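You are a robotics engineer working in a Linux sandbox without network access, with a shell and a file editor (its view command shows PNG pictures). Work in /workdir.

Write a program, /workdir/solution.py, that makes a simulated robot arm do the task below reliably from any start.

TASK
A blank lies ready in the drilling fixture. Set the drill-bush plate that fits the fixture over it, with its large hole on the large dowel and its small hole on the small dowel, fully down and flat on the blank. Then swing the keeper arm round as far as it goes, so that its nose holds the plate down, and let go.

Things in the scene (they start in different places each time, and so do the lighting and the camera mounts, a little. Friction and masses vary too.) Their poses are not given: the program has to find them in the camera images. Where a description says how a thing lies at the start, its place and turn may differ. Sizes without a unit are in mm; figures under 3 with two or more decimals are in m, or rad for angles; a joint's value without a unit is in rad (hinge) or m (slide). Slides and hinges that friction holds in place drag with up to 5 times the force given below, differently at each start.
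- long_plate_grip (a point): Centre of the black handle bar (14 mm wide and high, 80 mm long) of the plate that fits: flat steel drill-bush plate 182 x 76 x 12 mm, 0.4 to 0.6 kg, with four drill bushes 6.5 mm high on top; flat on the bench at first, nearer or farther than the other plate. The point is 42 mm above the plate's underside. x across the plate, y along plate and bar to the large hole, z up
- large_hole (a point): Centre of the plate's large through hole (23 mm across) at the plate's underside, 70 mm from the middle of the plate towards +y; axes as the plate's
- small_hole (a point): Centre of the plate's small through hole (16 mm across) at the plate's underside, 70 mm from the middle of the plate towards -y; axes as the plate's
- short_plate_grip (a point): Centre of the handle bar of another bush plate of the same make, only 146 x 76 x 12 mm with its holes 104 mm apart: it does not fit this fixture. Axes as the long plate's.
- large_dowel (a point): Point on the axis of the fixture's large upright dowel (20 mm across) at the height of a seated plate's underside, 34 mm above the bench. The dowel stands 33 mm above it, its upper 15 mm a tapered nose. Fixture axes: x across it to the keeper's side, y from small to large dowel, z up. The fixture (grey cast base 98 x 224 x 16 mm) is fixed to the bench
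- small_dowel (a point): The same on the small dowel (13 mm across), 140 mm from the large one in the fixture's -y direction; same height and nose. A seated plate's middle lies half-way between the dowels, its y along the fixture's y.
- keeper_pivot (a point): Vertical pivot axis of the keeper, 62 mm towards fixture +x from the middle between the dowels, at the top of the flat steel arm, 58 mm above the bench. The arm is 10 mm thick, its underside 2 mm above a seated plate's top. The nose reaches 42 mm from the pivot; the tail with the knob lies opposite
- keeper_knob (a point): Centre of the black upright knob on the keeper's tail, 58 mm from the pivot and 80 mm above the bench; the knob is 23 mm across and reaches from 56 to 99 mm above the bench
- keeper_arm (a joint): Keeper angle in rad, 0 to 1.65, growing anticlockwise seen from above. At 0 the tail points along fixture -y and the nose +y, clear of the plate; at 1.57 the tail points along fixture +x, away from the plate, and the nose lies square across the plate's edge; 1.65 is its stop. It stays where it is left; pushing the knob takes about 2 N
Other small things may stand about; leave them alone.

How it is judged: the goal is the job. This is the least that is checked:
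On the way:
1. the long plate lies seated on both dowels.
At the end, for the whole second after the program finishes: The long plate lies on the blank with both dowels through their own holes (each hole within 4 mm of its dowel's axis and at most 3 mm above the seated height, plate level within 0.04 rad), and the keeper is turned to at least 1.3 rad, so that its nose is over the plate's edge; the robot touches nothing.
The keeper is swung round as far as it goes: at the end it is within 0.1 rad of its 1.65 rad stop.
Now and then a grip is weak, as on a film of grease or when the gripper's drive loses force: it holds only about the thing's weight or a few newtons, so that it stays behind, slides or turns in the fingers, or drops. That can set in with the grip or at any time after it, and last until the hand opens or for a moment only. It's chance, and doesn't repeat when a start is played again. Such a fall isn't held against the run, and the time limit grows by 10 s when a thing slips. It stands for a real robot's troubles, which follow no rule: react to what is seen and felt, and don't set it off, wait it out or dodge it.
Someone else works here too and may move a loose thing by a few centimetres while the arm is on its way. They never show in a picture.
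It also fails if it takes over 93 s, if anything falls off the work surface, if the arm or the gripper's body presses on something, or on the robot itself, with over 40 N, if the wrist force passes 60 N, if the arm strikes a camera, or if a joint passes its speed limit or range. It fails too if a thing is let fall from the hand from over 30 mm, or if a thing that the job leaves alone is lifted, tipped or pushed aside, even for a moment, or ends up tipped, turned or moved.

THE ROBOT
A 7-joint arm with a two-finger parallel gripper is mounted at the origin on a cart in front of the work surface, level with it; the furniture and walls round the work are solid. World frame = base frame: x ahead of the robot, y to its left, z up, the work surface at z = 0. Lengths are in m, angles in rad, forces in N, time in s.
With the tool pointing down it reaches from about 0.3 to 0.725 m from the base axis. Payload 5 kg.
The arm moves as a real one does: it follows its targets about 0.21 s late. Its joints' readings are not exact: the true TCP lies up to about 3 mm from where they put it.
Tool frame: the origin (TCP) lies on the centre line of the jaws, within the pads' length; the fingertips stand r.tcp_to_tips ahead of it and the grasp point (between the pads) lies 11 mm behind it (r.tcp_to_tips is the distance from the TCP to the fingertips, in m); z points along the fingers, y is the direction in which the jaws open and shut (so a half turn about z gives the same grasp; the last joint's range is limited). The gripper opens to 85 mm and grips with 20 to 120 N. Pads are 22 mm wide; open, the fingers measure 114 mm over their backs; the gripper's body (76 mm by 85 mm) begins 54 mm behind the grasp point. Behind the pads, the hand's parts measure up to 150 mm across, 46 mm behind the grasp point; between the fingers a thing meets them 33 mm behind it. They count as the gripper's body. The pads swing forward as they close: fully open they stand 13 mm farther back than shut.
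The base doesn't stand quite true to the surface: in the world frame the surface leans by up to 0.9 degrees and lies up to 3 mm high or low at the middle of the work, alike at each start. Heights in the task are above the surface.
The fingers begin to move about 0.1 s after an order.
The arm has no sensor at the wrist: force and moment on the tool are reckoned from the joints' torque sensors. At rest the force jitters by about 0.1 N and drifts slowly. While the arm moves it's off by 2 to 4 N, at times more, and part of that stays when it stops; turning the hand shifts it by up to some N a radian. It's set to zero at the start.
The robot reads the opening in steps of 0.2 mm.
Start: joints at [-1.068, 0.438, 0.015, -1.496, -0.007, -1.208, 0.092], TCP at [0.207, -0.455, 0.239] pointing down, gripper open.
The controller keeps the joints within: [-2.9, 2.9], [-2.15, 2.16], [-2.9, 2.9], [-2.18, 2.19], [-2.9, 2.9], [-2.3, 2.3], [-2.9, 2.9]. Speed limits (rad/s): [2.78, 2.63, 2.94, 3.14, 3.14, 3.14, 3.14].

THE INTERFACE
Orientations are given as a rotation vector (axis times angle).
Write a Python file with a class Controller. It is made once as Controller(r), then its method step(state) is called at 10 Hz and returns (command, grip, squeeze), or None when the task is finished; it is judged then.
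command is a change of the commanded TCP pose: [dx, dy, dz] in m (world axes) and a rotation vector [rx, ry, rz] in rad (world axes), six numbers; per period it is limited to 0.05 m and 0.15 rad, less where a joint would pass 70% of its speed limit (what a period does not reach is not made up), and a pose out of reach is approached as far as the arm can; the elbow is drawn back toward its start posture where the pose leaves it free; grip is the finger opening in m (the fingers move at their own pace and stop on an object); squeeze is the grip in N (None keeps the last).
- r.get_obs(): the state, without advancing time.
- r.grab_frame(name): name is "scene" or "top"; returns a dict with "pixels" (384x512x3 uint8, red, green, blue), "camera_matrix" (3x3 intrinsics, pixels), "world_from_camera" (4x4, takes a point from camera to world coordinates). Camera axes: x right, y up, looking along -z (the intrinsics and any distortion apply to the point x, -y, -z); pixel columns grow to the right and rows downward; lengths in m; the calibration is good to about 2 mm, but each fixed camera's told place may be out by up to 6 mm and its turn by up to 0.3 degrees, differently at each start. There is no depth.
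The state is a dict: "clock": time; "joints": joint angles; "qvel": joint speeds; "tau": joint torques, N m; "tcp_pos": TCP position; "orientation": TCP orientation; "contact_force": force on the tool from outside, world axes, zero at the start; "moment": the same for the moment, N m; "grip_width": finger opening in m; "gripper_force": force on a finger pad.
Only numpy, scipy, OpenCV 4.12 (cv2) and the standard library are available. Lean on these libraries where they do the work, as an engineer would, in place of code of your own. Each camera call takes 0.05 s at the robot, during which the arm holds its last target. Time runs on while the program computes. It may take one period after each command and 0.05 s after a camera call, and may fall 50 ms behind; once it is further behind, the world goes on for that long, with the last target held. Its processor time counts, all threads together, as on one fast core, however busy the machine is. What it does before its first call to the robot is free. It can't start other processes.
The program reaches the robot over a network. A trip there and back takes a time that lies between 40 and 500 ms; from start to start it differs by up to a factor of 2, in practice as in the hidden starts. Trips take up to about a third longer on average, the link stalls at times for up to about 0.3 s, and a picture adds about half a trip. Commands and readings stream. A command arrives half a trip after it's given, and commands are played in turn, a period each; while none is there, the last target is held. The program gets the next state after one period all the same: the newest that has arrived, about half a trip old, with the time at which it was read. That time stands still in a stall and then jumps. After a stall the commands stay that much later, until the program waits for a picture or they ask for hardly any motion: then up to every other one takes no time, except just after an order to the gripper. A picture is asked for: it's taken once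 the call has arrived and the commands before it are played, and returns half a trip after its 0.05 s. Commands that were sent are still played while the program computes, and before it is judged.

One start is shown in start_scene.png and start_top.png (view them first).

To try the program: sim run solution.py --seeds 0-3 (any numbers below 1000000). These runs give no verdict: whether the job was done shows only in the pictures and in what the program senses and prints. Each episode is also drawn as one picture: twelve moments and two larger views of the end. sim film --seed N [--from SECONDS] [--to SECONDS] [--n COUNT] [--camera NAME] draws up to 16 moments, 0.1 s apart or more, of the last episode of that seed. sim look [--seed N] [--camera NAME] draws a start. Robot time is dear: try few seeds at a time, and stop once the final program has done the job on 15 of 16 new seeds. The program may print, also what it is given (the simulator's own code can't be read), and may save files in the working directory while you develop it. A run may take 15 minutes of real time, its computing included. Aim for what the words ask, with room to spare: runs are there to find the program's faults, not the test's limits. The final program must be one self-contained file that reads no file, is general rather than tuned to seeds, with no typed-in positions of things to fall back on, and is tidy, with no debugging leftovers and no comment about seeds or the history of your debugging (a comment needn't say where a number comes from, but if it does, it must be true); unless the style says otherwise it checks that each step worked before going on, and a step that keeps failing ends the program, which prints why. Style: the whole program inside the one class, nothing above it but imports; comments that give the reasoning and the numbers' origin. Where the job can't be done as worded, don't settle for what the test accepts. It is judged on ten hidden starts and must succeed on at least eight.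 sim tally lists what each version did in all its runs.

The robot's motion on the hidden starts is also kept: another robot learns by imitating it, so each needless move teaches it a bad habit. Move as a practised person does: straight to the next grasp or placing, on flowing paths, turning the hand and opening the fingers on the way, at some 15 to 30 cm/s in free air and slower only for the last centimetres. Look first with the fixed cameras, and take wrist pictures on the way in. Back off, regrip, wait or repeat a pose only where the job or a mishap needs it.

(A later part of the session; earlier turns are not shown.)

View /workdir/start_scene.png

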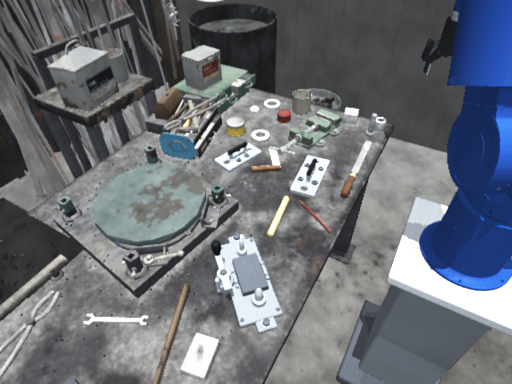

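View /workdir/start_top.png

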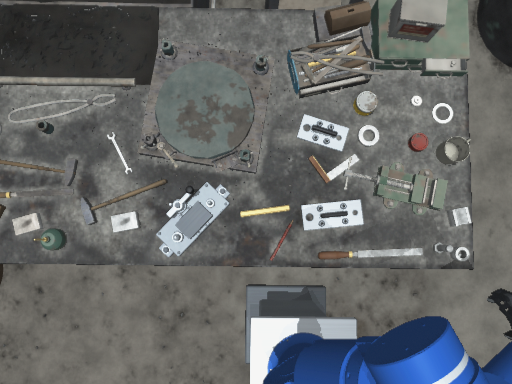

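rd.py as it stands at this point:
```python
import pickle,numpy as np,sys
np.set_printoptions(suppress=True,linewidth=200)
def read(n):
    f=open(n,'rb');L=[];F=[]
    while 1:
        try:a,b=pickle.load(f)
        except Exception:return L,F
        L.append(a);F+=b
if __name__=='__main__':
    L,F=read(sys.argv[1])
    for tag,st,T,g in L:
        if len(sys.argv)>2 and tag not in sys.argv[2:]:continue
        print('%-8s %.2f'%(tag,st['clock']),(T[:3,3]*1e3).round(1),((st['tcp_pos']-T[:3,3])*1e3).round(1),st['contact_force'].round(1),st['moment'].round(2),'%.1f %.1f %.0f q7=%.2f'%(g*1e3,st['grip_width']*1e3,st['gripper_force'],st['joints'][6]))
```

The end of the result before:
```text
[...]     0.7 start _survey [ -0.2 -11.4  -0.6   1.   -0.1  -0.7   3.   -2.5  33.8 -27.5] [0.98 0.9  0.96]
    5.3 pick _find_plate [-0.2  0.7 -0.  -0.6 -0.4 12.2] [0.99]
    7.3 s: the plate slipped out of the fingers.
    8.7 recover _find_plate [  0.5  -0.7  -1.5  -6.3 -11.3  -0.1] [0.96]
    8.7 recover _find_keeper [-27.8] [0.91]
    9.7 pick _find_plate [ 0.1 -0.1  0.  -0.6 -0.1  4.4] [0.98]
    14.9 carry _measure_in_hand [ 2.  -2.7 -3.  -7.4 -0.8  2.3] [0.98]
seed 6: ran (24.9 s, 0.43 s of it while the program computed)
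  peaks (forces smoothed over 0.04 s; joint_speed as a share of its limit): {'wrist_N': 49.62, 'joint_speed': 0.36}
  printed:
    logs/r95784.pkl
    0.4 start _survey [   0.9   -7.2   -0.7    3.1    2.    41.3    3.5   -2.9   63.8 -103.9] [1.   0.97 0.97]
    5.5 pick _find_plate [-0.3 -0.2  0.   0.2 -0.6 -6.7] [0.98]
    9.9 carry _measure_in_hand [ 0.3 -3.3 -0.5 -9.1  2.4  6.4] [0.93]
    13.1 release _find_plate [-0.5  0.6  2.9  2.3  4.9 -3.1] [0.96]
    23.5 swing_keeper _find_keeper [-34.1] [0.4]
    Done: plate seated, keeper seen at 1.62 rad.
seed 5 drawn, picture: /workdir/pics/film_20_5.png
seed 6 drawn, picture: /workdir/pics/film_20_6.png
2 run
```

```bash
cd /workdir; python3 rd.py logs/r97004.pkl | awk '$2>5.2'; echo; python3 rd.py logs/r95784.pkl | awk '$2>9.5'
```

View /workdir/pics/film_20_6.png

```text
pick     5.27 [ 442.3 -106.5   82.9] [ 1.2 -0.9  4.7] [ 1.4 -3.8  0.1] [-1.17 -0.35  0.82] 60.0 60.1 0 q7=-1.20
pick     5.37 [ 442.3 -106.6   76.9] [ 1.3 -1.6  9.7] [ 1.7 -4.5 -0.2] [-1.36 -0.57  0.97] 60.0 60.1 0 q7=-1.21
pick     5.47 [ 442.4 -106.7   65.7] [ 1.5 -1.1 20.7] [ 1.7 -5.2 -1.2] [-1.52 -0.76  1.13] 60.0 60.1 0 q7=-1.21
pick     5.56 [ 442.4 -106.9   52.5] [ 1.5 -0.4 33.6] [ 2.1 -5.7 -0.6] [-1.69 -0.76  1.23] 60.0 60.1 0 q7=-1.21
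pick     5.67 [ 442.4 -107.    41.3] [ 0.9 -0.1 43.1] [ 0.6 -5.3 -0.5] [-1.57 -0.33  1.08] 60.0 60.1 0 q7=-1.21
pick     5.74 [ 442.4 -107.1   35.3] [ 0.7 -0.3 46.3] [ 1.1 -4.1  1.3] [-1.31 -0.18  0.87] 60.0 60.1 0 q7=-1.22
pick     5.87 [ 442.4 -107.1   34.1] [ 1.8 -0.6 38.2] [ 0.6 -2.9  0.8] [-0.89 -0.07  0.56] 60.0 60.1 0 q7=-1.22
pick     5.96 [ 442.4 -107.1   34.1] [ 1.2 -0.3 27.6] [ 1.6 -3.4  1.1] [-1.12 -0.28  0.76] 0.0 60.1 0 q7=-1.22
pick     6.07 [ 442.4 -107.1   34.1] [-0.6  0.1 14.6] [ 1.7 -5.5  0.3] [-1.7  -0.4   1.19] 0.0 60.1 0 q7=-1.22
pick     6.17 [ 442.4 -107.1   34.1] [-1.4  0.2  5.9] [ 0.3 -4.3 -0.2] [-1.31 -0.05  0.87] 0.0 60.1 0 q7=-1.22
pick     6.26 [ 442.4 -107.1   34.1] [-2.   0.2  1.9] [ 0.8 -3.9 -1.4] [-1.11 -0.42  0.8 ] 0.0 57.6 0 q7=-1.23
pick     6.37 [ 442.4 -107.1   34.1] [-2.6  0.2  0.6] [ 1.1 -4.1  0.3] [-1.26 -0.25  0.89] 0.0 41.7 0 q7=-1.23
pick     6.47 [ 442.4 -107.1   34.1] [-3.2  0.2  0.4] [ 0.5 -2.6  0.2] [-0.81 -0.15  0.56] 0.0 26.7 0 q7=-1.24
carry    6.56 [ 442.4 -107.1   35.5] [-2.  -0.1 -0.7] [-5.5 -1.8 16.1] [-0.77  1.13  0.78] 0.0 13.5 29 q7=-1.25
carry    6.66 [ 442.4 -107.1   43.4] [-0.9 -0.3 -8.6] [-0.5 -5.2  3.9] [-1.58  0.06  1.16] 0.0 13.5 28 q7=-1.25
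carry    6.77 [ 442.4 -107.1   59.4] [ -0.4  -0.4 -24.7] [-0.1 -4.9  3.5] [-1.55  0.08  1.17] 0.0 13.5 28 q7=-1.26
carry    6.84 [ 442.4 -107.    81.7] [ -0.4  -0.5 -47. ] [-0.4 -5.7  2.9] [-1.66  0.05  1.15] 0.0 13.5 28 q7=-1.26
carry    6.97 [ 442.4 -105.8  105.9] [  0.7  -1.5 -70.6] [ 0.2 -3.2 -2.4] [-0.93 -0.09  0.72] 0.0 13.5 27 q7=-1.27
carry    7.07 [ 442.4 -102.4  127.2] [ -0.8  -4.5 -89.8] [-0.2 -4.  -3.2] [-1.23 -0.1   0.86] 0.0 13.5 25 q7=-1.28
carry    7.17 [442.5 -95.8 141.8] [ -2.7 -11.  -93. ] [-0.5 -4.5 -2.7] [-1.4   0.07  0.98] 0.0 13.2 24 q7=-1.28
recover  7.28 [442.5 -95.8 141.8] [ -1.7 -11.2 -74.2] [-0.3 -5.6 -0.4] [-1.66  0.07  1.09] 60.0 4.6 0 q7=-1.29
recover  7.36 [442.5 -95.8 141.8] [ -0.  -11.  -55.9] [ 1.1 -3.3 -0.1] [-0.97 -0.33  0.68] 60.0 0.0 0 q7=-1.30
recover  7.47 [442.5 -95.8 141.8] [  1.2  -9.1 -32.8] [ 0.7 -3.   0.7] [-0.88 -0.12  0.58] 60.0 0.0 0 q7=-1.31
recover  7.57 [442.5 -95.8 141.8] [  2.3  -5.4 -15.3] [ 0.7 -5.   0.3] [-1.48 -0.34  1.  ] 60.0 2.5 0 q7=-1.31
recover  7.67 [442.5 -95.8 141.8] [ 2.7 -1.9 -5.6] [ 0.2 -4.3  0.6] [-1.36 -0.07  0.88] 60.0 17.0 0 q7=-1.32
recover  7.76 [442.5 -95.8 144.7] [ 1.2 -0.8 -5.7] [ 0.5 -4.5  0.9] [-1.45 -0.03  0.95] 60.0 30.9 0 q7=-1.32
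recover  7.87 [442.5 -95.8 148.9] [-0.2 -0.8 -9. ] [ 0.2 -4.6 -1.3] [-1.32 -0.37  0.92] 60.0 47.0 0 q7=-1.32
recover  7.97 [442.5 -95.8 149. ] [-0.3 -0.7 -8.3] [ 0.4 -3.7 -0.5] [-1.09 -0.21  0.75] 60.0 59.7 0 q7=-1.33
pick     8.65 [442.4 -98.7 149. ] [0.3 2.6 0.6] [ 2.1 -3.8  0.1] [-1.16 -0.6   0.87] 60.0 60.1 0 q7=-1.34
pick     8.74 [ 442.  -105.3  146.3] [0.8 9.3 3.3] [ 1.8 -3.8  0.1] [-1.16 -0.54  0.85] 60.0 60.1 0 q7=-1.34
pick     8.85 [ 441.9 -106.6  135.8] [ 0.9 10.5 13.8] [ 1.6 -4.   0.3] [-1.24 -0.41  0.86] 60.0 60.1 0 q7=-1.34
pick     8.96 [ 441.9 -106.6  118.9] [ 0.7 10.  30.8] [ 1.1 -4.1 -0. ] [-1.28 -0.33  0.89] 60.0 60.1 0 q7=-1.34
pick     9.06 [ 441.9 -106.6  100.9] [-0.5  7.3 49.1] [ 0.7 -2.6  0.4] [-0.87 -0.14  0.6 ] 60.0 60.1 0 q7=-1.34
pick     9.12 [ 441.9 -106.6   87.9] [ 0.4  4.4 62.5] [ 0.9 -2.1  1. ] [-0.67 -0.27  0.48] 60.0 60.1 0 q7=-1.34
pick     9.26 [ 441.9 -106.6   82.8] [ 5.2 -0.2 61.4] [ 1.  -4.   1.8] [-1.18 -0.06  0.72] 60.0 60.1 0 q7=-1.34
pick     9.35 [ 441.9 -106.6   82.6] [ 3.7 -0.5 48.3] [ 1.3 -4.2  1.1] [-1.32 -0.25  0.88] 60.0 60.1 0 q7=-1.34
pick     9.73 [ 441.9 -106.6   81.4] [ 0.3 -0.4  5.2] [ 1.  -3.8  0.4] [-1.18 -0.15  0.81] 60.0 60.1 0 q7=-1.34
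pick     9.84 [ 441.9 -106.7   75.3] [ 0.7 -0.3  9.8] [ 0.7 -3.4  0.3] [-1.06 -0.14  0.7 ] 60.0 60.1 0 q7=-1.34
pick     9.93 [ 442.  -107.    64.2] [ 0.9 -0.1 20.7] [ 1.1 -3.9  0.3] [-1.21 -0.28  0.83] 60.0 60.1 0 q7=-1.34
pick     10.03 [ 442.2 -107.2   51. ] [ 0.7  0.3 33.4] [ 1.2 -4.3 -0.2] [-1.29 -0.42  0.91] 60.0 60.1 0 q7=-1.34
pick     10.13 [ 442.3 -107.5   39.8] [ 0.7  0.5 43.1] [ 1.5 -3.5 -0.4] [-1.04 -0.58  0.78] 60.0 60.1 0 q7=-1.34
pick     10.22 [ 442.3 -107.6   33.7] [ 0.9  0.4 46. ] [ 1.6 -3.9  0.5] [-1.19 -0.46  0.85] 60.0 60.1 0 q7=-1.34
pick     10.33 [ 442.3 -107.6   32.6] [ 0.9  0.2 38. ] [ 0.7 -4.   1.6] [-1.28  0.02  0.81] 60.0 60.1 0 q7=-1.34
pick     10.43 [ 442.3 -107.6   32.6] [ 0.2  0.2 26.4] [-0.6 -2.9 -0.3] [-0.86  0.12  0.52] 0.0 60.1 0 q7=-1.34
pick     10.53 [ 442.3 -107.6   32.6] [-0.8  0.2 14.6] [ 1.5 -3.9  0.5] [-1.25 -0.29  0.84] 0.0 60.1 0 q7=-1.35
pick     10.63 [ 442.3 -107.6   32.6] [-1.5  0.   5.9] [ 0.5 -4.2  0.1] [-1.29 -0.06  0.85] 0.0 60.1 0 q7=-1.35
pick     10.73 [ 442.3 -107.6   32.6] [-1.2 -0.1  2. ] [ 1.2 -5.3  0.8] [-1.68 -0.1   1.11] 0.0 56.4 0 q7=-1.35
pick     10.83 [ 442.3 -107.6   32.6] [-0.4 -0.3  1.3] [ 0.3 -3.3  2. ] [-1.12  0.37  0.65] 0.0 41.7 0 q7=-1.35
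pick     10.92 [ 442.3 -107.6   32.6] [-0.1 -0.3  1.4] [ 0.1 -4.2  1.8] [-1.41  0.35  0.83] 0.0 29.2 0 q7=-1.35
pick     11.02 [ 442.3 -107.6   32.6] [-0.3 -0.3  1.4] [ 0.5 -3.8  2.3] [-1.27  0.09  0.88] 0.0 14.2 1 q7=-1.36
carry    11.13 [ 442.3 -107.6   34. ] [-0.2 -0.3 -0. ] [ 4.2 -0.9 32.4] [-0.8  -0.58  0.9 ] 0.0 13.5 31 q7=-1.36
carry    11.23 [ 442.3 -107.6   41.8] [-0.2 -0.3 -7.9] [ 7.6 -1.3 32.2] [-0.87 -1.25  0.95] 0.0 13.5 31 q7=-1.36
carry    11.32 [ 442.3 -107.6   57.8] [ -0.2  -0.3 -23.9] [ 8.9 -1.3 34.7] [-0.86 -1.56  0.96] 0.0 13.5 31 q7=-1.36
carry    11.43 [ 442.3 -107.6   80.1] [ -0.2  -0.4 -46.2] [ 7.4 -1.5 27.1] [-0.81 -1.32  0.89] 0.0 13.5 31 q7=-1.36
carry    11.53 [ 442.4 -106.5  104.5] [ -0.4  -1.4 -70.5] [ 4.6 -3.9  8.5] [-1.14 -0.77  0.82] 0.0 13.5 28 q7=-1.37
carry    11.63 [ 442.4 -103.3  126.2] [ -3.5  -4.2 -91.2] [ 0.3 -3.7 -5.6] [-1.18  0.21  0.73] 0.0 13.5 25 q7=-1.37
carry    11.73 [442.5 -96.9 141.2] [ -6.5 -10.2 -97.1] [-1.  -5.1 -6.6] [-1.56  0.28  1.02] 0.0 13.5 25 q7=-1.37
carry    11.82 [442.7 -86.8 147.9] [ -4.7 -20.5 -87.2] [-0.4 -4.3 -6.4] [-1.25  0.09  0.79] 0.0 13.5 25 q7=-1.37
carry    11.93 [443.  -72.8 148.7] [ -3.3 -34.  -64. ] [ 0.9 -5.  -6.5] [-1.39 -0.45  0.98] 0.0 13.5 25 q7=-1.37
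carry    12.03 [443.3 -54.9 148.5] [ -2.5 -50.  -43.5] [ 0.9 -5.1 -5.2] [-1.43 -0.29  0.97] 0.0 13.5 25 q7=-1.37
carry    12.12 [443.7 -33.1 148.3] [ -1.9 -67.7 -26. ] [ 2.2 -6.3 -5.5] [-1.8  -0.82  1.28] 0.0 13.5 25 q7=-1.37
carry    12.22 [444.2  -8.  148. ] [ -2.4 -85.8 -11.8] [ 1.4 -3.5 -5.1] [-1.06 -0.47  0.79] 0.0 13.5 25 q7=-1.37
carry    12.34 [444.7  19.9 147.7] [  -3.2 -103.9   -3.5] [-1.2 -5.4 -5. ] [-1.4   0.25  0.76] 0.0 13.5 25 q7=-1.37
carry    12.43 [445.3  49.9 147.3] [  -0.8 -120.9   -0.1] [ 1.2 -5.9 -5.8] [-1.56 -0.48  1.03] 0.0 13.5 25 q7=-1.37
carry    12.53 [445.8  81.2 147. ] [   1.5 -129.6    1.7] [ 1.  -4.5 -4.3] [-1.42 -0.01  0.85] 0.0 13.5 25 q7=-1.36
carry    12.62 [446.4 113.  146.6] [   0.8 -140.7    1.9] [ 0.5 -5.1 -4.4] [-1.6   0.06  0.91] 0.0 13.5 25 q7=-1.36
carry    12.73 [447.  144.5 146.2] [   0.6 -145.2    2.1] [ 0.4 -4.5 -6.2] [-1.2  -0.23  0.75] 0.0 13.5 25 q7=-1.35
carry    12.82 [447.6 174.8 145.9] [   0.6 -149.8    2.2] [ 1.3 -4.5 -5.7] [-1.29 -0.36  0.82] 0.0 13.5 25 q7=-1.35
carry    12.93 [448.1 203.1 145.6] [  -1.6 -148.6    1.8] [ 1.9 -4.4 -6.2] [-1.23 -0.65  0.93] 0.0 13.5 25 q7=-1.34
carry    13.02 [448.6 228.8 145.3] [  -2.9 -146.3    3.1] [ 0.7 -5.2 -6.8] [-1.36 -0.49  0.95] 0.0 13.4 31 q7=-1.34
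carry    13.14 [449.  251.2 145. ] [  -1.  -129.2    5.3] [ 1.5 -4.5 -4.8] [-1.48 -0.35  0.84] 0.0 13.4 31 q7=-1.34
carry    13.22 [449.4 269.8 144.8] [  -0.9 -122.3    5.2] [ 1.2 -4.1 -4.9] [-1.42 -0.28  0.78] 0.0 13.4 31 q7=-1.34
carry    13.33 [449.6 284.6 144.6] [  -1.1 -106.2    4.6] [ 1.2 -4.3 -6.3] [-1.25 -0.41  0.73] 0.0 13.4 31 q7=-1.34
carry    13.41 [449.8 295.3 144.5] [ -1.1 -96.6   4.4] [ 1.5 -4.1 -6.4] [-1.16 -0.53  0.74] 0.0 13.4 31 q7=-1.34
carry    13.53 [450.  302.3 144.3] [ -0.9 -74.1   4.3] [ 2.9 -4.6 -6. ] [-1.38 -0.91  1.03] 0.0 13.4 31 q7=-1.35
carry    13.61 [450.  306.1 139.7] [ -0.9 -59.2   8.7] [ 1.2 -5.1 -4.5] [-1.85 -0.27  0.74] 0.0 13.4 31 q7=-1.36
carry    13.74 [450.1 307.5 128.4] [ -0.7 -36.2  19.3] [ 2.3 -4.8 -5.3] [-1.56 -0.68  0.88] 0.0 13.4 31 q7=-1.37
carry    13.83 [450.1 307.6 118. ] [ -0.3 -23.5  28.8] [ 2.6 -3.8 -5.2] [-1.32 -0.77  0.84] 0.0 13.4 31 q7=-1.38
carry    13.93 [450.1 307.6 114.7] [ -0.1 -13.5  30.6] [ 2.6 -3.7 -3.9] [-1.5  -0.68  0.81] 0.0 13.4 31 q7=-1.39
carry    14.03 [450.1 307.6 114.7] [ 0.  -7.3 28.1] [ 2.3 -4.8 -4.8] [-1.55 -0.63  0.73] 0.0 13.4 31 q7=-1.39
carry    14.13 [450.1 307.6 114.7] [-3.  -2.7 21.3] [ 0.5 -4.4 -4.6] [-1.35 -0.33  0.6 ] 0.0 13.4 31 q7=-1.40
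carry    14.23 [450.1 307.6 114.7] [-1.7  2.3 12.8] [ 2.4 -3.  -5.6] [-1.16 -0.73  0.75] 0.0 13.4 31 q7=-1.40
insert   14.93 [449.9 307.6 114.7] [-0.3 -0.9  0.3] [ 1.5 -4.4 -3.7] [-1.68 -0.35  0.58] 0.0 13.4 31 q7=-1.41
insert   15.03 [449.4 307.8 114.3] [ 0.2 -1.   0.6] [ 1.  -4.1 -3.5] [-1.65 -0.17  0.45] 0.0 13.4 31 q7=-1.41
insert   15.12 [448.5 308.  113.5] [ 1.1 -1.3  1.4] [ 0.7 -4.4 -3.8] [-1.67 -0.09  0.42] 0.0 13.4 31 q7=-1.41
insert   15.22 [447.6 308.2 112. ] [ 1.9 -1.6  2.8] [ 0.3 -4.1 -3.7] [-1.59  0.02  0.32] 0.0 13.4 31 q7=-1.41
insert   15.26 [447.1 308.3 109.9] [ 2.2 -1.8  4.9] [ 0.8 -3.3 -4.1] [-1.28 -0.17  0.39] 0.0 13.4 31 q7=-1.41
insert   15.43 [447.  308.3 107.1] [ 1.3 -1.9  7. ] [ 2.  -4.  -5.7] [-1.17 -0.66  0.68] 0.0 13.4 31 q7=-1.42
insert   15.53 [447.  308.3 103.7] [ 1.5 -1.4 10.3] [ 2.2 -4.2 -5.3] [-1.31 -0.68  0.71] 0.0 13.4 31 q7=-1.42
insert   15.62 [447.  308.2  99.8] [ 1.4 -0.7 13.8] [ 1.7 -3.7 -5.2] [-1.15 -0.52  0.59] 0.0 13.4 31 q7=-1.42
insert   15.72 [447.  308.2  95.6] [ 1.1 -0.  17.2] [ 2.2 -4.4 -5.4] [-1.33 -0.7   0.74] 0.0 13.4 31 q7=-1.43
insert   15.82 [447.  308.1  91.2] [ 1.2  0.3 20. ] [ 2.2 -3.1 -4.9] [-1.03 -0.67  0.65] 0.0 13.4 31 q7=-1.43
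insert   15.93 [447.  308.1  86.8] [ 1.4  0.6 22. ] [ 1.2 -3.9 -4.9] [-1.3  -0.37  0.51] 0.0 13.4 31 q7=-1.43
insert   16.03 [447.  308.   82.6] [ 1.9  1.1 23. ] [ 2.2 -3.6 -5.3] [-1.14 -0.68  0.68] 0.0 13.4 31 q7=-1.43
insert   16.12 [447.  308.   78.8] [ 2.3  1.6 23.8] [ 2.8 -4.6 -5.6] [-1.38 -0.85  0.8 ] 0.0 13.4 31 q7=-1.43
insert   16.23 [447.  307.9  75.4] [ 1.5  1.1 22.7] [ 3.  -4.  -5.7] [-1.19 -0.96  0.87] 0.0 13.4 31 q7=-1.44
insert   16.32 [447.  307.9  72.6] [ 0.7  0.4 21.1] [ 2.1 -4.3 -4.8] [-1.46 -0.61  0.7 ] 0.0 13.4 31 q7=-1.44
insert   16.42 [447.  307.9  70.4] [ 0.4  0.1 18.8] [ 2.8 -4.5 -5.3] [-1.35 -0.87  0.82] 0.0 13.4 31 q7=-1.44
insert   16.52 [447.  307.9  69. ] [ 0.5 -0.2 15.7] [ 3.3 -6.1 -4.2] [-1.99 -0.86  0.83] 0.0 13.4 31 q7=-1.44
insert   16.61 [447.  307.9  68.1] [ 0.4 -0.3 13.3] [ 4.2 -4.1 -4.7] [-1.24 -1.18  0.89] 0.0 13.4 31 q7=-1.44
insert   16.72 [447.  307.9  67.8] [ 0.2 -0.4  9.7] [ 2.8 -5.4 -5.2] [-1.51 -0.75  0.63] 0.0 13.4 31 q7=-1.44
insert   16.82 [447.  307.9  67.7] [ 0.2 -0.4  6.8] [ 1.2 -6.6 -3. ] [-2.32 -0.14  0.39] 0.0 13.4 31 q7=-1.45
insert   16.93 [447.  307.9  67.7] [ 0.2 -0.4  4.3] [ 3.2 -5.4 -3.8] [-1.82 -0.79  0.7 ] 0.0 13.4 31 q7=-1.45
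insert   17.02 [447.  307.9  70.7] [ 0.1 -0.4  0. ] [-3.8 -3.  46.3] [-1.5   0.52  0.64] 0.0 13.4 38 q7=-1.45
release  17.12 [447.  307.9  70.7] [ 0.2 -0.4  0. ] [-4.5 -4.2 42.4] [-1.75  0.71  0.53] 40.0 13.4 37 q7=-1.45

insert   9.93 [440.3 274.5 116.3] [-0.7 -1.2  0.2] [-3.2 -4.6 -5.5] [-0.67  0.5  -0.83] 0.0 13.4 27 q7=-1.47
insert   10.04 [440.  274.9 115.9] [-0.4 -1.6  0.4] [-2.6 -3.5 -5.5] [-0.53  0.39 -0.65] 0.0 13.4 27 q7=-1.47
insert   10.13 [439.4 275.5 115. ] [ 0.2 -2.3  1.3] [-2.9 -3.6 -4.9] [-0.52  0.34 -0.64] 0.0 13.4 27 q7=-1.47
insert   10.24 [438.8 276.1 113.5] [ 0.9 -2.6  2.9] [-2.3 -4.4 -5. ] [-0.65  0.26 -0.79] 0.0 13.4 27 q7=-1.47
insert   10.34 [438.4 276.5 111.2] [ 1.7 -2.5  5.5] [-2.9 -5.  -5. ] [-0.73  0.37 -0.9 ] 0.0 13.4 27 q7=-1.48
insert   10.42 [438.3 276.5 108.3] [ 1.8 -2.3  8.3] [-3.5 -5.5 -4.5] [-0.8   0.38 -0.99] 0.0 13.4 27 q7=-1.48
insert   10.48 [438.3 276.5 104.7] [ 1.7 -1.9 11.4] [-2.  -4.5 -4.2] [-0.66  0.12 -0.82] 0.0 13.4 27 q7=-1.48
insert   10.64 [438.3 276.5 100.6] [ 0.8 -0.9 13.6] [-3.6 -5.7 -3.9] [-0.83  0.28 -1.04] 0.0 13.4 27 q7=-1.49
insert   10.74 [438.3 276.5  96.2] [ 0.3 -0.7 16.5] [-4.5 -4.8 -4. ] [-0.72  0.39 -0.86] 0.0 13.4 27 q7=-1.49
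insert   10.84 [438.3 276.4  91.6] [ 0.2 -0.3 19.8] [-2.6 -5.4 -4.3] [-0.81  0.22 -0.97] 0.0 13.4 27 q7=-1.49
insert   10.94 [438.3 276.4  87. ] [ 0.5  0.2 22.6] [-4.2 -6.1 -4.9] [-0.89  0.59 -1.1 ] 0.0 13.4 27 q7=-1.49
insert   11.03 [438.3 276.4  82.5] [ 0.9  0.4 24.5] [-3.2 -6.1 -3.9] [-0.92  0.22 -1.09] 0.0 13.4 27 q7=-1.49
insert   11.14 [438.3 276.3  78.5] [ 1.4  0.6 24.7] [-1.6 -5.1 -5.4] [-0.75  0.25 -0.89] 0.0 13.4 27 q7=-1.50
insert   11.23 [438.3 276.3  74.9] [ 1.9  1.1 24.6] [-2.  -5.6 -4. ] [-0.83  0.08 -1.  ] 0.0 13.4 27 q7=-1.50
insert   11.34 [438.3 276.3  71.9] [ 2.5  1.6 23.1] [-2.7 -5.7 -3.4] [-0.9   0.14 -1.07] 0.0 13.4 27 q7=-1.50
insert   11.43 [438.3 276.3  69.7] [ 1.6  0.8 20.7] [-2.3 -5.  -4.5] [-0.77  0.23 -0.79] 0.0 13.4 27 q7=-1.50
insert   11.54 [438.3 276.3  68.1] [ 0.7 -0.  17. ] [-1.9 -6.5 -5.3] [-1.04  0.26 -0.91] 0.0 13.4 27 q7=-1.51
insert   11.64 [438.3 276.2  67.2] [ 0.6 -0.2 13.7] [-1.8 -7.8 -4. ] [-1.25  0.02 -1.1 ] 0.0 13.4 27 q7=-1.51
insert   11.73 [438.3 276.2  66.9] [ 0.5 -0.2 10.6] [-1.3 -5.9 -4.1] [-0.99 -0.04 -0.74] 0.0 13.4 27 q7=-1.51
insert   11.84 [438.3 276.2  66.8] [ 0.4 -0.2  7.2] [-1.2 -6.8 -5. ] [-1.12  0.09 -0.87] 0.0 13.4 27 q7=-1.51
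insert   11.93 [438.3 276.2  66.8] [ 0.3 -0.3  4.9] [-0.6 -7.6 -4.8] [-1.23 -0.03 -1.01] 0.0 13.4 27 q7=-1.52
insert   12.04 [438.3 276.2  66.8] [ 0.1 -0.4  2.8] [-1.3 -6.3 -4.2] [-1.04 -0.06 -0.77] 0.0 13.4 27 q7=-1.52
insert   12.13 [438.3 276.3  68.8] [-0.  -0.5  0. ] [-7.1 -3.7 44.7] [-0.58  1.05 -1.11] 0.0 13.5 34 q7=-1.52
release  12.22 [438.3 276.3  68.8] [-0.  -0.5  0. ] [-5.  -5.6 32. ] [-0.91  0.65 -1.16] 40.0 13.5 32 q7=-1.52
release  12.22 [438.3 276.3  68.8] [-0.  -0.5  0. ] [-5.  -5.6 32. ] [-0.91  0.65 -1.16] 40.0 13.5 32 q7=-1.52
swing_keeper 13.08 [438.3 276.3  70.7] [ 0.2 -0.  -1.7] [-2.4 -5.7 -1.1] [-0.82  0.56 -1.01] 40.0 39.9 0 q7=-1.54
swing_keeper 13.19 [438.3 276.3  80. ] [  0.1  -0.1 -10.9] [-2.  -5.5 -1.2] [-0.82  0.51 -0.99] 40.0 39.9 0 q7=-1.54
swing_keeper 13.29 [438.4 276.3  95.5] [  0.1  -0.1 -26.3] [-1.8 -5.9 -0.8] [-0.87  0.43 -1.06] 40.0 39.9 0 q7=-1.54
swing_keeper 13.39 [438.5 276.3 111.1] [ -0.2  -0.2 -41.8] [-1.6 -5.7 -0.9] [-0.86  0.37 -1.03] 40.0 39.9 0 q7=-1.54
swing_keeper 13.49 [438.7 276.3 120.6] [ -1.5  -1.3 -50.6] [-2.1 -5.4 -0.8] [-0.8   0.44 -0.97] 40.0 39.9 0 q7=-1.54
swing_keeper 13.59 [439.1 276.3 122.6] [ -3.3  -2.5 -48.3] [-2.8 -5.   0.5] [-0.75  0.13 -0.87] 40.0 39.9 0 q7=-1.54
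swing_keeper 13.69 [439.6 276.3 122.6] [ -3.2  -1.8 -35.5] [-2.4 -5.7 -1.2] [-0.84  0.46 -1.  ] 40.0 39.9 0 q7=-1.54
swing_keeper 13.78 [440.5 276.3 122.6] [ -1.9  -0.3 -20. ] [-2.6 -5.6  1. ] [-0.83  0.27 -1.01] 40.0 39.9 0 q7=-1.54
swing_keeper 13.89 [441.6 276.2 122.6] [-1.2  0.9 -6. ] [-1.7 -6.2  0.3] [-0.93  0.37 -1.14] 40.0 39.9 0 q7=-1.54
swing_keeper 13.99 [442.9 276.2 122.6] [-2.6  0.5 -0.9] [-2.4 -4.4  0.3] [-0.64  0.41 -0.82] 40.0 39.9 0 q7=-1.54
swing_keeper 14.08 [444.5 276.2 122.6] [-4.5  0.   0.3] [-2.9 -4.9 -0.7] [-0.71  0.55 -0.87] 40.0 39.9 0 q7=-1.52
swing_keeper 14.17 [446.5 276.2 122.6] [-5.8  0.1  1.7] [-2.8 -5.3  0.4] [-0.77  0.35 -0.95] 40.0 39.9 0 q7=-1.51
swing_keeper 14.29 [448.7 276.2 122.6] [-6.3  0.4  3.5] [-1.9 -5.   1.4] [-0.75  0.07 -0.92] 40.0 39.9 0 q7=-1.48
swing_keeper 14.38 [451.1 276.2 122.6] [-8.   0.3  3.2] [-1.6 -4.9  0.3] [-0.73  0.2  -0.88] 40.0 39.9 0 q7=-1.45
swing_keeper 14.49 [453.9 276.2 122.6] [-9.4  0.1  2.3] [-3.7 -5.5  1.3] [-0.85  0.33 -1.08] 40.0 39.9 0 q7=-1.41
swing_keeper 14.59 [456.9 276.2 122.6] [-10.7   0.1   2.2] [-4.2 -4.5  0.5] [-0.69  0.56 -0.96] 40.0 39.9 0 q7=-1.36
swing_keeper 14.59 [460.1 276.2 122.6] [-13.9   0.1   2.2] [-4.2 -4.5  0.5] [-0.69  0.56 -0.96] 40.0 39.9 0 q7=-1.36
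swing_keeper 14.59 [463.5 276.2 122.6] [-17.3   0.1   2.2] [-4.2 -4.5  0.5] [-0.69  0.56 -0.96] 40.0 39.9 0 q7=-1.36
swing_keeper 14.88 [467.1 276.2 122.6] [-14.2  -0.1   2.3] [-2.6 -3.6  1.5] [-0.63  0.16 -0.8 ] 40.0 39.9 0 q7=-1.20
swing_keeper 14.98 [470.9 276.2 122.6] [-16.8  -0.4   2. ] [-3.7 -5.4 -0.1] [-0.77  0.56 -1.14] 40.0 39.9 0 q7=-1.17
swing_keeper 15.09 [474.8 276.1 122.6] [-20.1   0.4   1.9] [-4.4 -4.8 -0.1] [-0.71  0.66 -1.11] 40.0 39.9 0 q7=-1.13
swing_keeper 15.19 [478.8 276.1 122.7] [-21.5   0.7   2.2] [-4.  -3.8  1.3] [-0.69  0.39 -0.96] 40.0 39.9 0 q7=-1.06
swing_keeper 15.29 [482.8 276.1 122.7] [-22.3   0.4   2.3] [-3.8 -4.7  0.1] [-0.69  0.56 -1.08] 40.0 39.9 0 q7=-0.98
swing_keeper 15.39 [486.9 276.1 122.7] [-23.1   0.2   2.2] [-4.1 -4.  -0.5] [-0.54  0.69 -1.04] 40.0 39.9 0 q7=-0.90
swing_keeper 15.49 [491.  276.1 122.7] [-23.7   0.2   2.1] [-5.3 -3.7  0.1] [-0.57  0.76 -1.14] 40.0 39.9 0 q7=-0.80
swing_keeper 15.59 [495.  276.1 122.7] [-24.    0.3   2.1] [-4.5 -3.7 -0.4] [-0.48  0.7  -1.04] 40.0 39.9 0 q7=-0.70
swing_keeper 15.68 [499.  276.1 122.7] [-24.4   0.2   2.1] [-2.6 -3.1 -0.5] [-0.39  0.44 -0.67] 40.0 39.9 0 q7=-0.61
swing_keeper 15.78 [502.8 276.1 122.7] [-24.4   0.3   2.1] [-4.7 -2.6  0.2] [-0.4   0.71 -0.96] 40.0 39.9 0 q7=-0.50
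swing_keeper 15.88 [506.5 276.1 122.7] [-24.1   0.2   2.1] [-4.8 -2.9  0.7] [-0.58  0.69 -0.97] 40.0 39.9 0 q7=-0.39
swing_keeper 15.99 [510.1 276.  122.7] [-23.2   0.3   2.1] [-3.9 -2.6 -0.8] [-0.23  0.59 -0.73] 40.0 39.9 0 q7=-0.27
swing_keeper 16.09 [513.5 276.  122.7] [-22.6   0.2   2.1] [-6.1 -1.   0.5] [-0.22  0.9  -1.08] 40.0 39.9 0 q7=-0.16
swing_keeper 16.19 [516.6 276.  122.7] [-21.7   0.2   2.1] [-3.5 -2.1 -0. ] [-0.32  0.53 -0.57] 40.0 39.9 0 q7=-0.04
swing_keeper 16.29 [519.5 276.  122.7] [-20.7   0.2   2.1] [-4.9 -2.6 -0.1] [-0.36  0.72 -0.72] 40.0 39.9 0 q7=0.07
swing_keeper 16.37 [522.2 276.  122.7] [-20.4   0.2   2.1] [-4.2 -1.1  0.1] [-0.17  0.63 -0.63] 40.0 39.9 0 q7=0.15
swing_keeper 16.49 [524.6 276.  122.7] [-18.1   0.2   2.1] [-3.3 -1.  -1.1] [ 0.04  0.39 -0.42] 40.0 39.9 0 q7=0.28
swing_keeper 16.59 [526.7 276.  122.7] [-16.8   0.3   2.1] [-3.1  0.2 -0. ] [ 0.05  0.47 -0.49] 40.0 39.9 0 q7=0.38
swing_keeper 16.68 [528.6 276.  122.7] [-15.7   0.8   2.1] [-4.3 -0.5  1.4] [-0.25  0.79 -0.52] 40.0 39.9 0 q7=0.47
swing_keeper 16.77 [530.1 276.  122.7] [-14.7   1.5   2.1] [-3.9 -0.5  0.3] [-0.11  0.63 -0.44] 40.0 39.9 0 q7=0.56
swing_keeper 16.89 [531.4 276.  122.7] [-13.3   2.8   2.1] [-2.   0.1 -0.7] [ 0.11  0.22 -0.25] 40.0 39.9 0 q7=0.66
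swing_keeper 16.99 [532.4 276.  122.7] [-12.2   3.9   2. ] [-3.8 -0.8 -0.2] [-0.1   0.53 -0.24] 40.0 39.9 0 q7=0.74
swing_keeper 17.05 [533.1 276.  122.7] [-11.6   4.1   2. ] [-2.3  0.6  0.2] [ 0.06  0.37 -0.29] 40.0 39.9 0 q7=0.78
swing_keeper 17.05 [533.7 276.  122.7] [-12.1   4.1   2. ] [-2.3  0.6  0.2] [ 0.06  0.37 -0.29] 40.0 39.9 0 q7=0.78
swing_keeper 17.28 [534.  276.  120.9] [-7.   2.5  4.5] [-3.7  0.6 -0.1] [ 0.09  0.53 -0.34] 40.0 39.9 0 q7=0.93
swing_keeper 17.39 [534.2 276.  111.7] [-4.8  0.8 14.3] [-2.1  0.1  1. ] [-0.03  0.47 -0.17] 40.0 39.9 0 q7=0.99
swing_keeper 17.48 [534.2 276.   97.1] [-3.2  0.  29.2] [-2.2  0.1 -0.2] [ 0.04  0.31 -0.17] 40.0 39.9 0 q7=1.03
swing_keeper 17.59 [534.3 276.   84. ] [-2.5  0.4 41.6] [-3.   0.  -1.4] [ 0.07  0.21 -0.13] 40.0 39.9 0 q7=1.06
swing_keeper 17.68 [534.3 276.   78.1] [-2.   0.3 46.5] [-1.6 -0.4 -0.7] [-0.03  0.14 -0.  ] 40.0 39.9 0 q7=1.09
swing_keeper 17.79 [534.3 276.   77.7] [-1.3  0.3 45.2] [-2.  -0.4  0.3] [-0.05  0.34 -0.03] 40.0 39.9 0 q7=1.12
swing_keeper 17.89 [534.3 276.   77.7] [-0.5  1.1 42.9] [-1.3  0.5  1. ] [ 0.07  0.29 -0.14] 40.0 39.9 0 q7=1.13
swing_keeper 17.98 [534.7 276.5  77.7] [ 1.3  1.2 37. ] [-2.1 -0.   1.2] [-0.03  0.42 -0.06] 40.0 39.9 0 q7=1.14
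swing_keeper 18.07 [535.6 277.6  77.7] [-0.2 -1.1 26.8] [-1.3  0.8  0.7] [ 0.12  0.28 -0.2 ] 40.0 39.9 0 q7=1.15
swing_keeper 18.18 [537.2 279.7  77.7] [-3.4 -4.4 11.3] [-0.5  2.   2.2] [ 0.21  0.58 -0.38] 40.0 39.9 0 q7=1.16
swing_keeper 18.29 [539.3 282.8  77.6] [-6.1 -7.8  3. ] [-2.5 -0.   0.6] [-0.05  0.59 -0.08] 40.0 39.9 0 q7=1.16
swing_keeper 18.39 [541.8 287.1  77.6] [ -8.2 -12.    0.3] [-2.   0.4  1. ] [ 0.03  0.46 -0.14] 40.0 39.9 0 q7=1.17
swing_keeper 18.49 [544.2 292.5  77.6] [-10.7 -17.7  -1.8] [-2.3 -0.3  0.5] [-0.05  0.43 -0.04] 40.0 39.9 0 q7=1.17
swing_keeper 18.57 [546.4 299.   77.5] [-12.8 -24.   -3.1] [-2.2 -0.2 -0.2] [-0.02  0.33 -0.05] 40.0 39.9 0 q7=1.17
swing_keeper 18.69 [547.8 306.4  77.5] [-12.9 -29.7  -2.3] [-1.5  0.5  0.3] [ 0.08  0.3  -0.17] 40.0 39.9 0 q7=1.15
swing_keeper 18.79 [548.3 314.2  77.4] [-11.6 -35.3  -1.2] [-2.9 -0.2  0.9] [-0.06  0.56 -0.12] 40.0 39.9 0 q7=1.11
swing_keeper 18.89 [547.7 322.1  77.4] [ -9.6 -40.6  -1.8] [-1.2 -0.7 -0.4] [-0.04  0.13  0.01] 40.0 39.9 0 q7=1.07
swing_keeper 18.98 [546.1 329.6  77.3] [ -6.5 -45.1  -2.4] [-9.2 -5.9  6.7] [-1.09  1.58 -0.13] 40.0 40.1 4 q7=1.01
swing_keeper 19.09 [543.7 336.4  77.3] [ -1.5 -46.4  -2.4] [-8.9 -5.1  4.8] [-0.93  1.44 -0.39] 40.0 40.1 4 q7=0.93
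swing_keeper 19.18 [540.9 342.1  77.2] [  3.4 -46.3  -2.3] [-8.6 -8.3  3.8] [-1.52  1.48 -0.25] 40.0 40.1 4 q7=0.85
swing_keeper 19.29 [538.1 346.6  77.2] [  8.  -43.4  -2.2] [-7.1 -8.1  3.4] [-1.59  1.28 -0.51] 40.0 40.1 4 q7=0.75
swing_keeper 19.37 [535.6 350.   77.2] [ 11.3 -41.2  -2.2] [ -5.6 -10.    4.4] [-1.82  0.92 -0.33] 40.0 40.1 4 q7=0.67
swing_keeper 19.48 [533.6 352.4  77.1] [ 13.4 -34.6  -2.5] [-4.4 -9.2  8.9] [-1.76  0.64 -0.62] 40.0 40.1 4 q7=0.55
swing_keeper 19.59 [532.3 353.8  77.1] [ 13.6 -27.7  -2.3] [ -3.6 -10.8   5.2] [-1.95  0.53 -0.49] 40.0 40.1 4 q7=0.44
swing_keeper 19.69 [531.7 354.4  77.1] [ 12.8 -20.4  -1.8] [ -7.2 -11.   -4.3] [-1.83  1.17 -0.76] 40.0 40.1 4 q7=0.34
swing_keeper 19.79 [531.5 354.6  77.1] [ 11.7 -13.5  -1. ] [ -6.1 -10.1  -2.2] [-1.76  1.01 -0.81] 40.0 40.1 3 q7=0.26
swing_keeper 19.89 [531.5 354.6  77.1] [ 9.1 -8.8 -1. ] [-4.2 -9.5 -1. ] [-1.84  0.65 -0.81] 40.0 40.1 4 q7=0.18
swing_keeper 19.99 [531.  355.1  77.1] [ 7.3 -6.  -0.8] [-3.4 -9.  -4.8] [-1.57  0.48 -1.06] 40.0 40.1 4 q7=0.12
swing_keeper 20.09 [530.5 355.6  77.1] [ 5.9 -4.2 -0.7] [-0.2 -9.1 -7.3] [-1.4  -0.03 -0.83] 40.0 40.1 4 q7=0.08
swing_keeper 20.15 [530.  356.1  77.1] [ 5.7 -4.  -0.7] [ 0.7 -8.  -6.7] [-1.38 -0.17 -0.75] 40.0 40.1 4 q7=0.06
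swing_keeper 20.15 [529.5 356.5  77.1] [ 6.2 -4.5 -0.7] [ 0.7 -8.  -6.7] [-1.38 -0.17 -0.75] 40.0 40.1 4 q7=0.06
swing_keeper 20.39 [529.  357.   77.1] [ 6.  -4.7 -0.7] [ -4.7 -10.8  -4.1] [-1.79  0.72 -1.13] 40.0 40.1 3 q7=0.02
swing_keeper 20.48 [528.5 357.5  77.1] [ 6.6 -5.2 -0.7] [ -5.6 -10.7  -1.5] [-1.9   0.85 -1.19] 40.0 40.1 3 q7=0.01
swing_keeper 20.58 [528.  357.9  77.1] [ 6.8 -5.2 -0.7] [ -4.6 -12.8  -0.2] [-2.32  0.67 -1.03] 40.0 40.1 3 q7=0.00
swing_keeper 20.69 [527.4 358.4  77.1] [ 6.7 -4.7 -0.7] [ -3.9 -10.7  -2.3] [-1.63  0.6  -0.95] 40.0 40.1 3 q7=-0.01
swing_keeper 20.77 [526.9 358.8  77.1] [ 6.7 -4.3 -0.7] [ -3.8 -11.1  -1.3] [-1.87  0.56 -0.96] 40.0 40.1 3 q7=-0.02
swing_keeper 20.88 [526.4 359.2  77.1] [ 6.4 -3.6 -0.7] [ -3.3 -11.4  -0.8] [-1.87  0.48 -0.98] 40.0 40.1 3 q7=-0.03
swing_keeper 20.99 [525.8 359.7  77.1] [ 6.4 -3.5 -0.7] [ -2.7 -10.8  -0.3] [-1.86  0.3  -1.09] 40.0 40.1 4 q7=-0.05
swing_keeper 21.07 [525.2 360.1  77.1] [ 6.7 -3.9 -0.7] [ -1.9 -10.9  -2.8] [-1.57  0.24 -1.04] 40.0 40.1 4 q7=-0.05
swing_keeper 21.19 [524.7 360.5  77.1] [ 6.8 -3.9 -0.7] [ -1.1 -10.6  -2.9] [-1.57  0.11 -1.02] 40.0 40.1 4 q7=-0.07
swing_keeper 21.27 [524.1 360.9  77.1] [ 6.9 -3.9 -0.7] [  0.2 -10.   -0.8] [-1.85 -0.16 -0.84] 40.0 40.1 4 q7=-0.08
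swing_keeper 21.39 [523.6 361.3  77.1] [ 6.9 -3.8 -0.7] [ 0.4 -9.7 -1.3] [-1.71 -0.18 -0.88] 40.0 40.1 4 q7=-0.09
swing_keeper 21.48 [523.  361.7  77.1] [ 7.  -4.  -0.7] [ 2.3 -7.8 -1.8] [-1.32 -0.56 -1.08] 40.0 40.1 5 q7=-0.10
swing_keeper 21.59 [522.4 362.1  77.1] [ 6.9 -4.  -0.4] [ 9.  -4.9 -8.8] [-0.71 -1.6  -0.58] 40.0 40.1 6 q7=-0.11
swing_keeper 21.69 [521.8 362.5  77.1] [ 7.  -3.8 -0.4] [ 7.  -7.1 -7.7] [-1.18 -1.26 -0.65] 40.0 40.1 5 q7=-0.13
swing_keeper 21.78 [521.2 362.9  77.1] [ 7.1 -3.8 -0.4] [ 6.7 -7.1 -7.6] [-0.99 -1.2  -0.83] 40.0 40.1 5 q7=-0.14
swing_keeper 21.88 [520.7 363.2  77.1] [ 7.2 -3.7 -0.4] [ 6.9 -5.5 -8.2] [-0.75 -1.22 -0.76] 40.0 40.1 5 q7=-0.15
swing_keeper 21.99 [520.1 363.6  77.1] [ 7.2 -3.5 -0.4] [ 7.2 -5.2 -9.1] [-0.57 -1.24 -0.75] 40.0 40.1 6 q7=-0.16
swing_keeper 22.09 [519.5 363.9  77. ] [ 7.3 -3.4 -0.4] [ 6.2 -3.2 -8. ] [-0.46 -1.15 -0.84] 40.0 40.1 6 q7=-0.17
swing_keeper 22.18 [518.9 364.3  77. ] [ 7.4 -3.4 -0.4] [ 7.2 -4.6 -7.5] [-0.75 -1.32 -0.79] 40.0 40.1 6 q7=-0.18
swing_keeper 22.28 [521.3 362.7  77.1] [ 4.4 -1.3 -0.4] [ 7.1 -5.4 -8.1] [-0.78 -1.28 -0.91] 40.0 40.1 6 q7=-0.19
swing_keeper 22.39 [525.7 359.7  79.4] [-0.6  2.1 -2.7] [ 7.  -5.  -8.8] [-0.6  -1.25 -0.94] 40.0 40.1 6 q7=-0.21
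swing_keeper 22.48 [525.9 359.6  89.2] [ -1.3   2.7 -12.5] [ 7.8 -5.  -9.4] [-0.49 -1.33 -0.85] 40.0 40.1 6 q7=-0.21
swing_keeper 22.59 [525.9 359.6 105.6] [ -1.9   3.1 -28.9] [  8.3  -5.7 -10.6] [-0.55 -1.39 -0.97] 40.0 40.1 7 q7=-0.23
swing_keeper 22.69 [525.9 359.6 123.5] [ -2.1   3.  -46.7] [ 10.6  -5.  -12.8] [-0.3  -1.67 -0.69] 40.0 40.1 7 q7=-0.24
swing_keeper 22.79 [525.9 359.6 136.6] [ -2.2   2.9 -59.8] [ 16.4   0.4 -10.8] [ 0.39 -2.86 -0.57] 40.0 40.1 8 q7=-0.24
swing_keeper 22.89 [525.9 359.6 141.8] [ -1.8   2.5 -64. ] [-2.5 -5.1 -2.5] [-0.85  0.28 -1.02] 40.0 40.1 2 q7=-0.20
swing_keeper 22.99 [525.9 359.6 142.1] [ -0.9   1.  -60.9] [-6.  -2.2  0.5] [-0.43  0.85 -1.17] 40.0 39.9 0 q7=-0.17
end      23.52 [525.9 359.6 142.1] [ 1.6 -0.4 -1.8] [-5.8 -4.  -0.5] [-0.4   0.88 -1.19] 40.0 39.9 0 q7=-0.15
```

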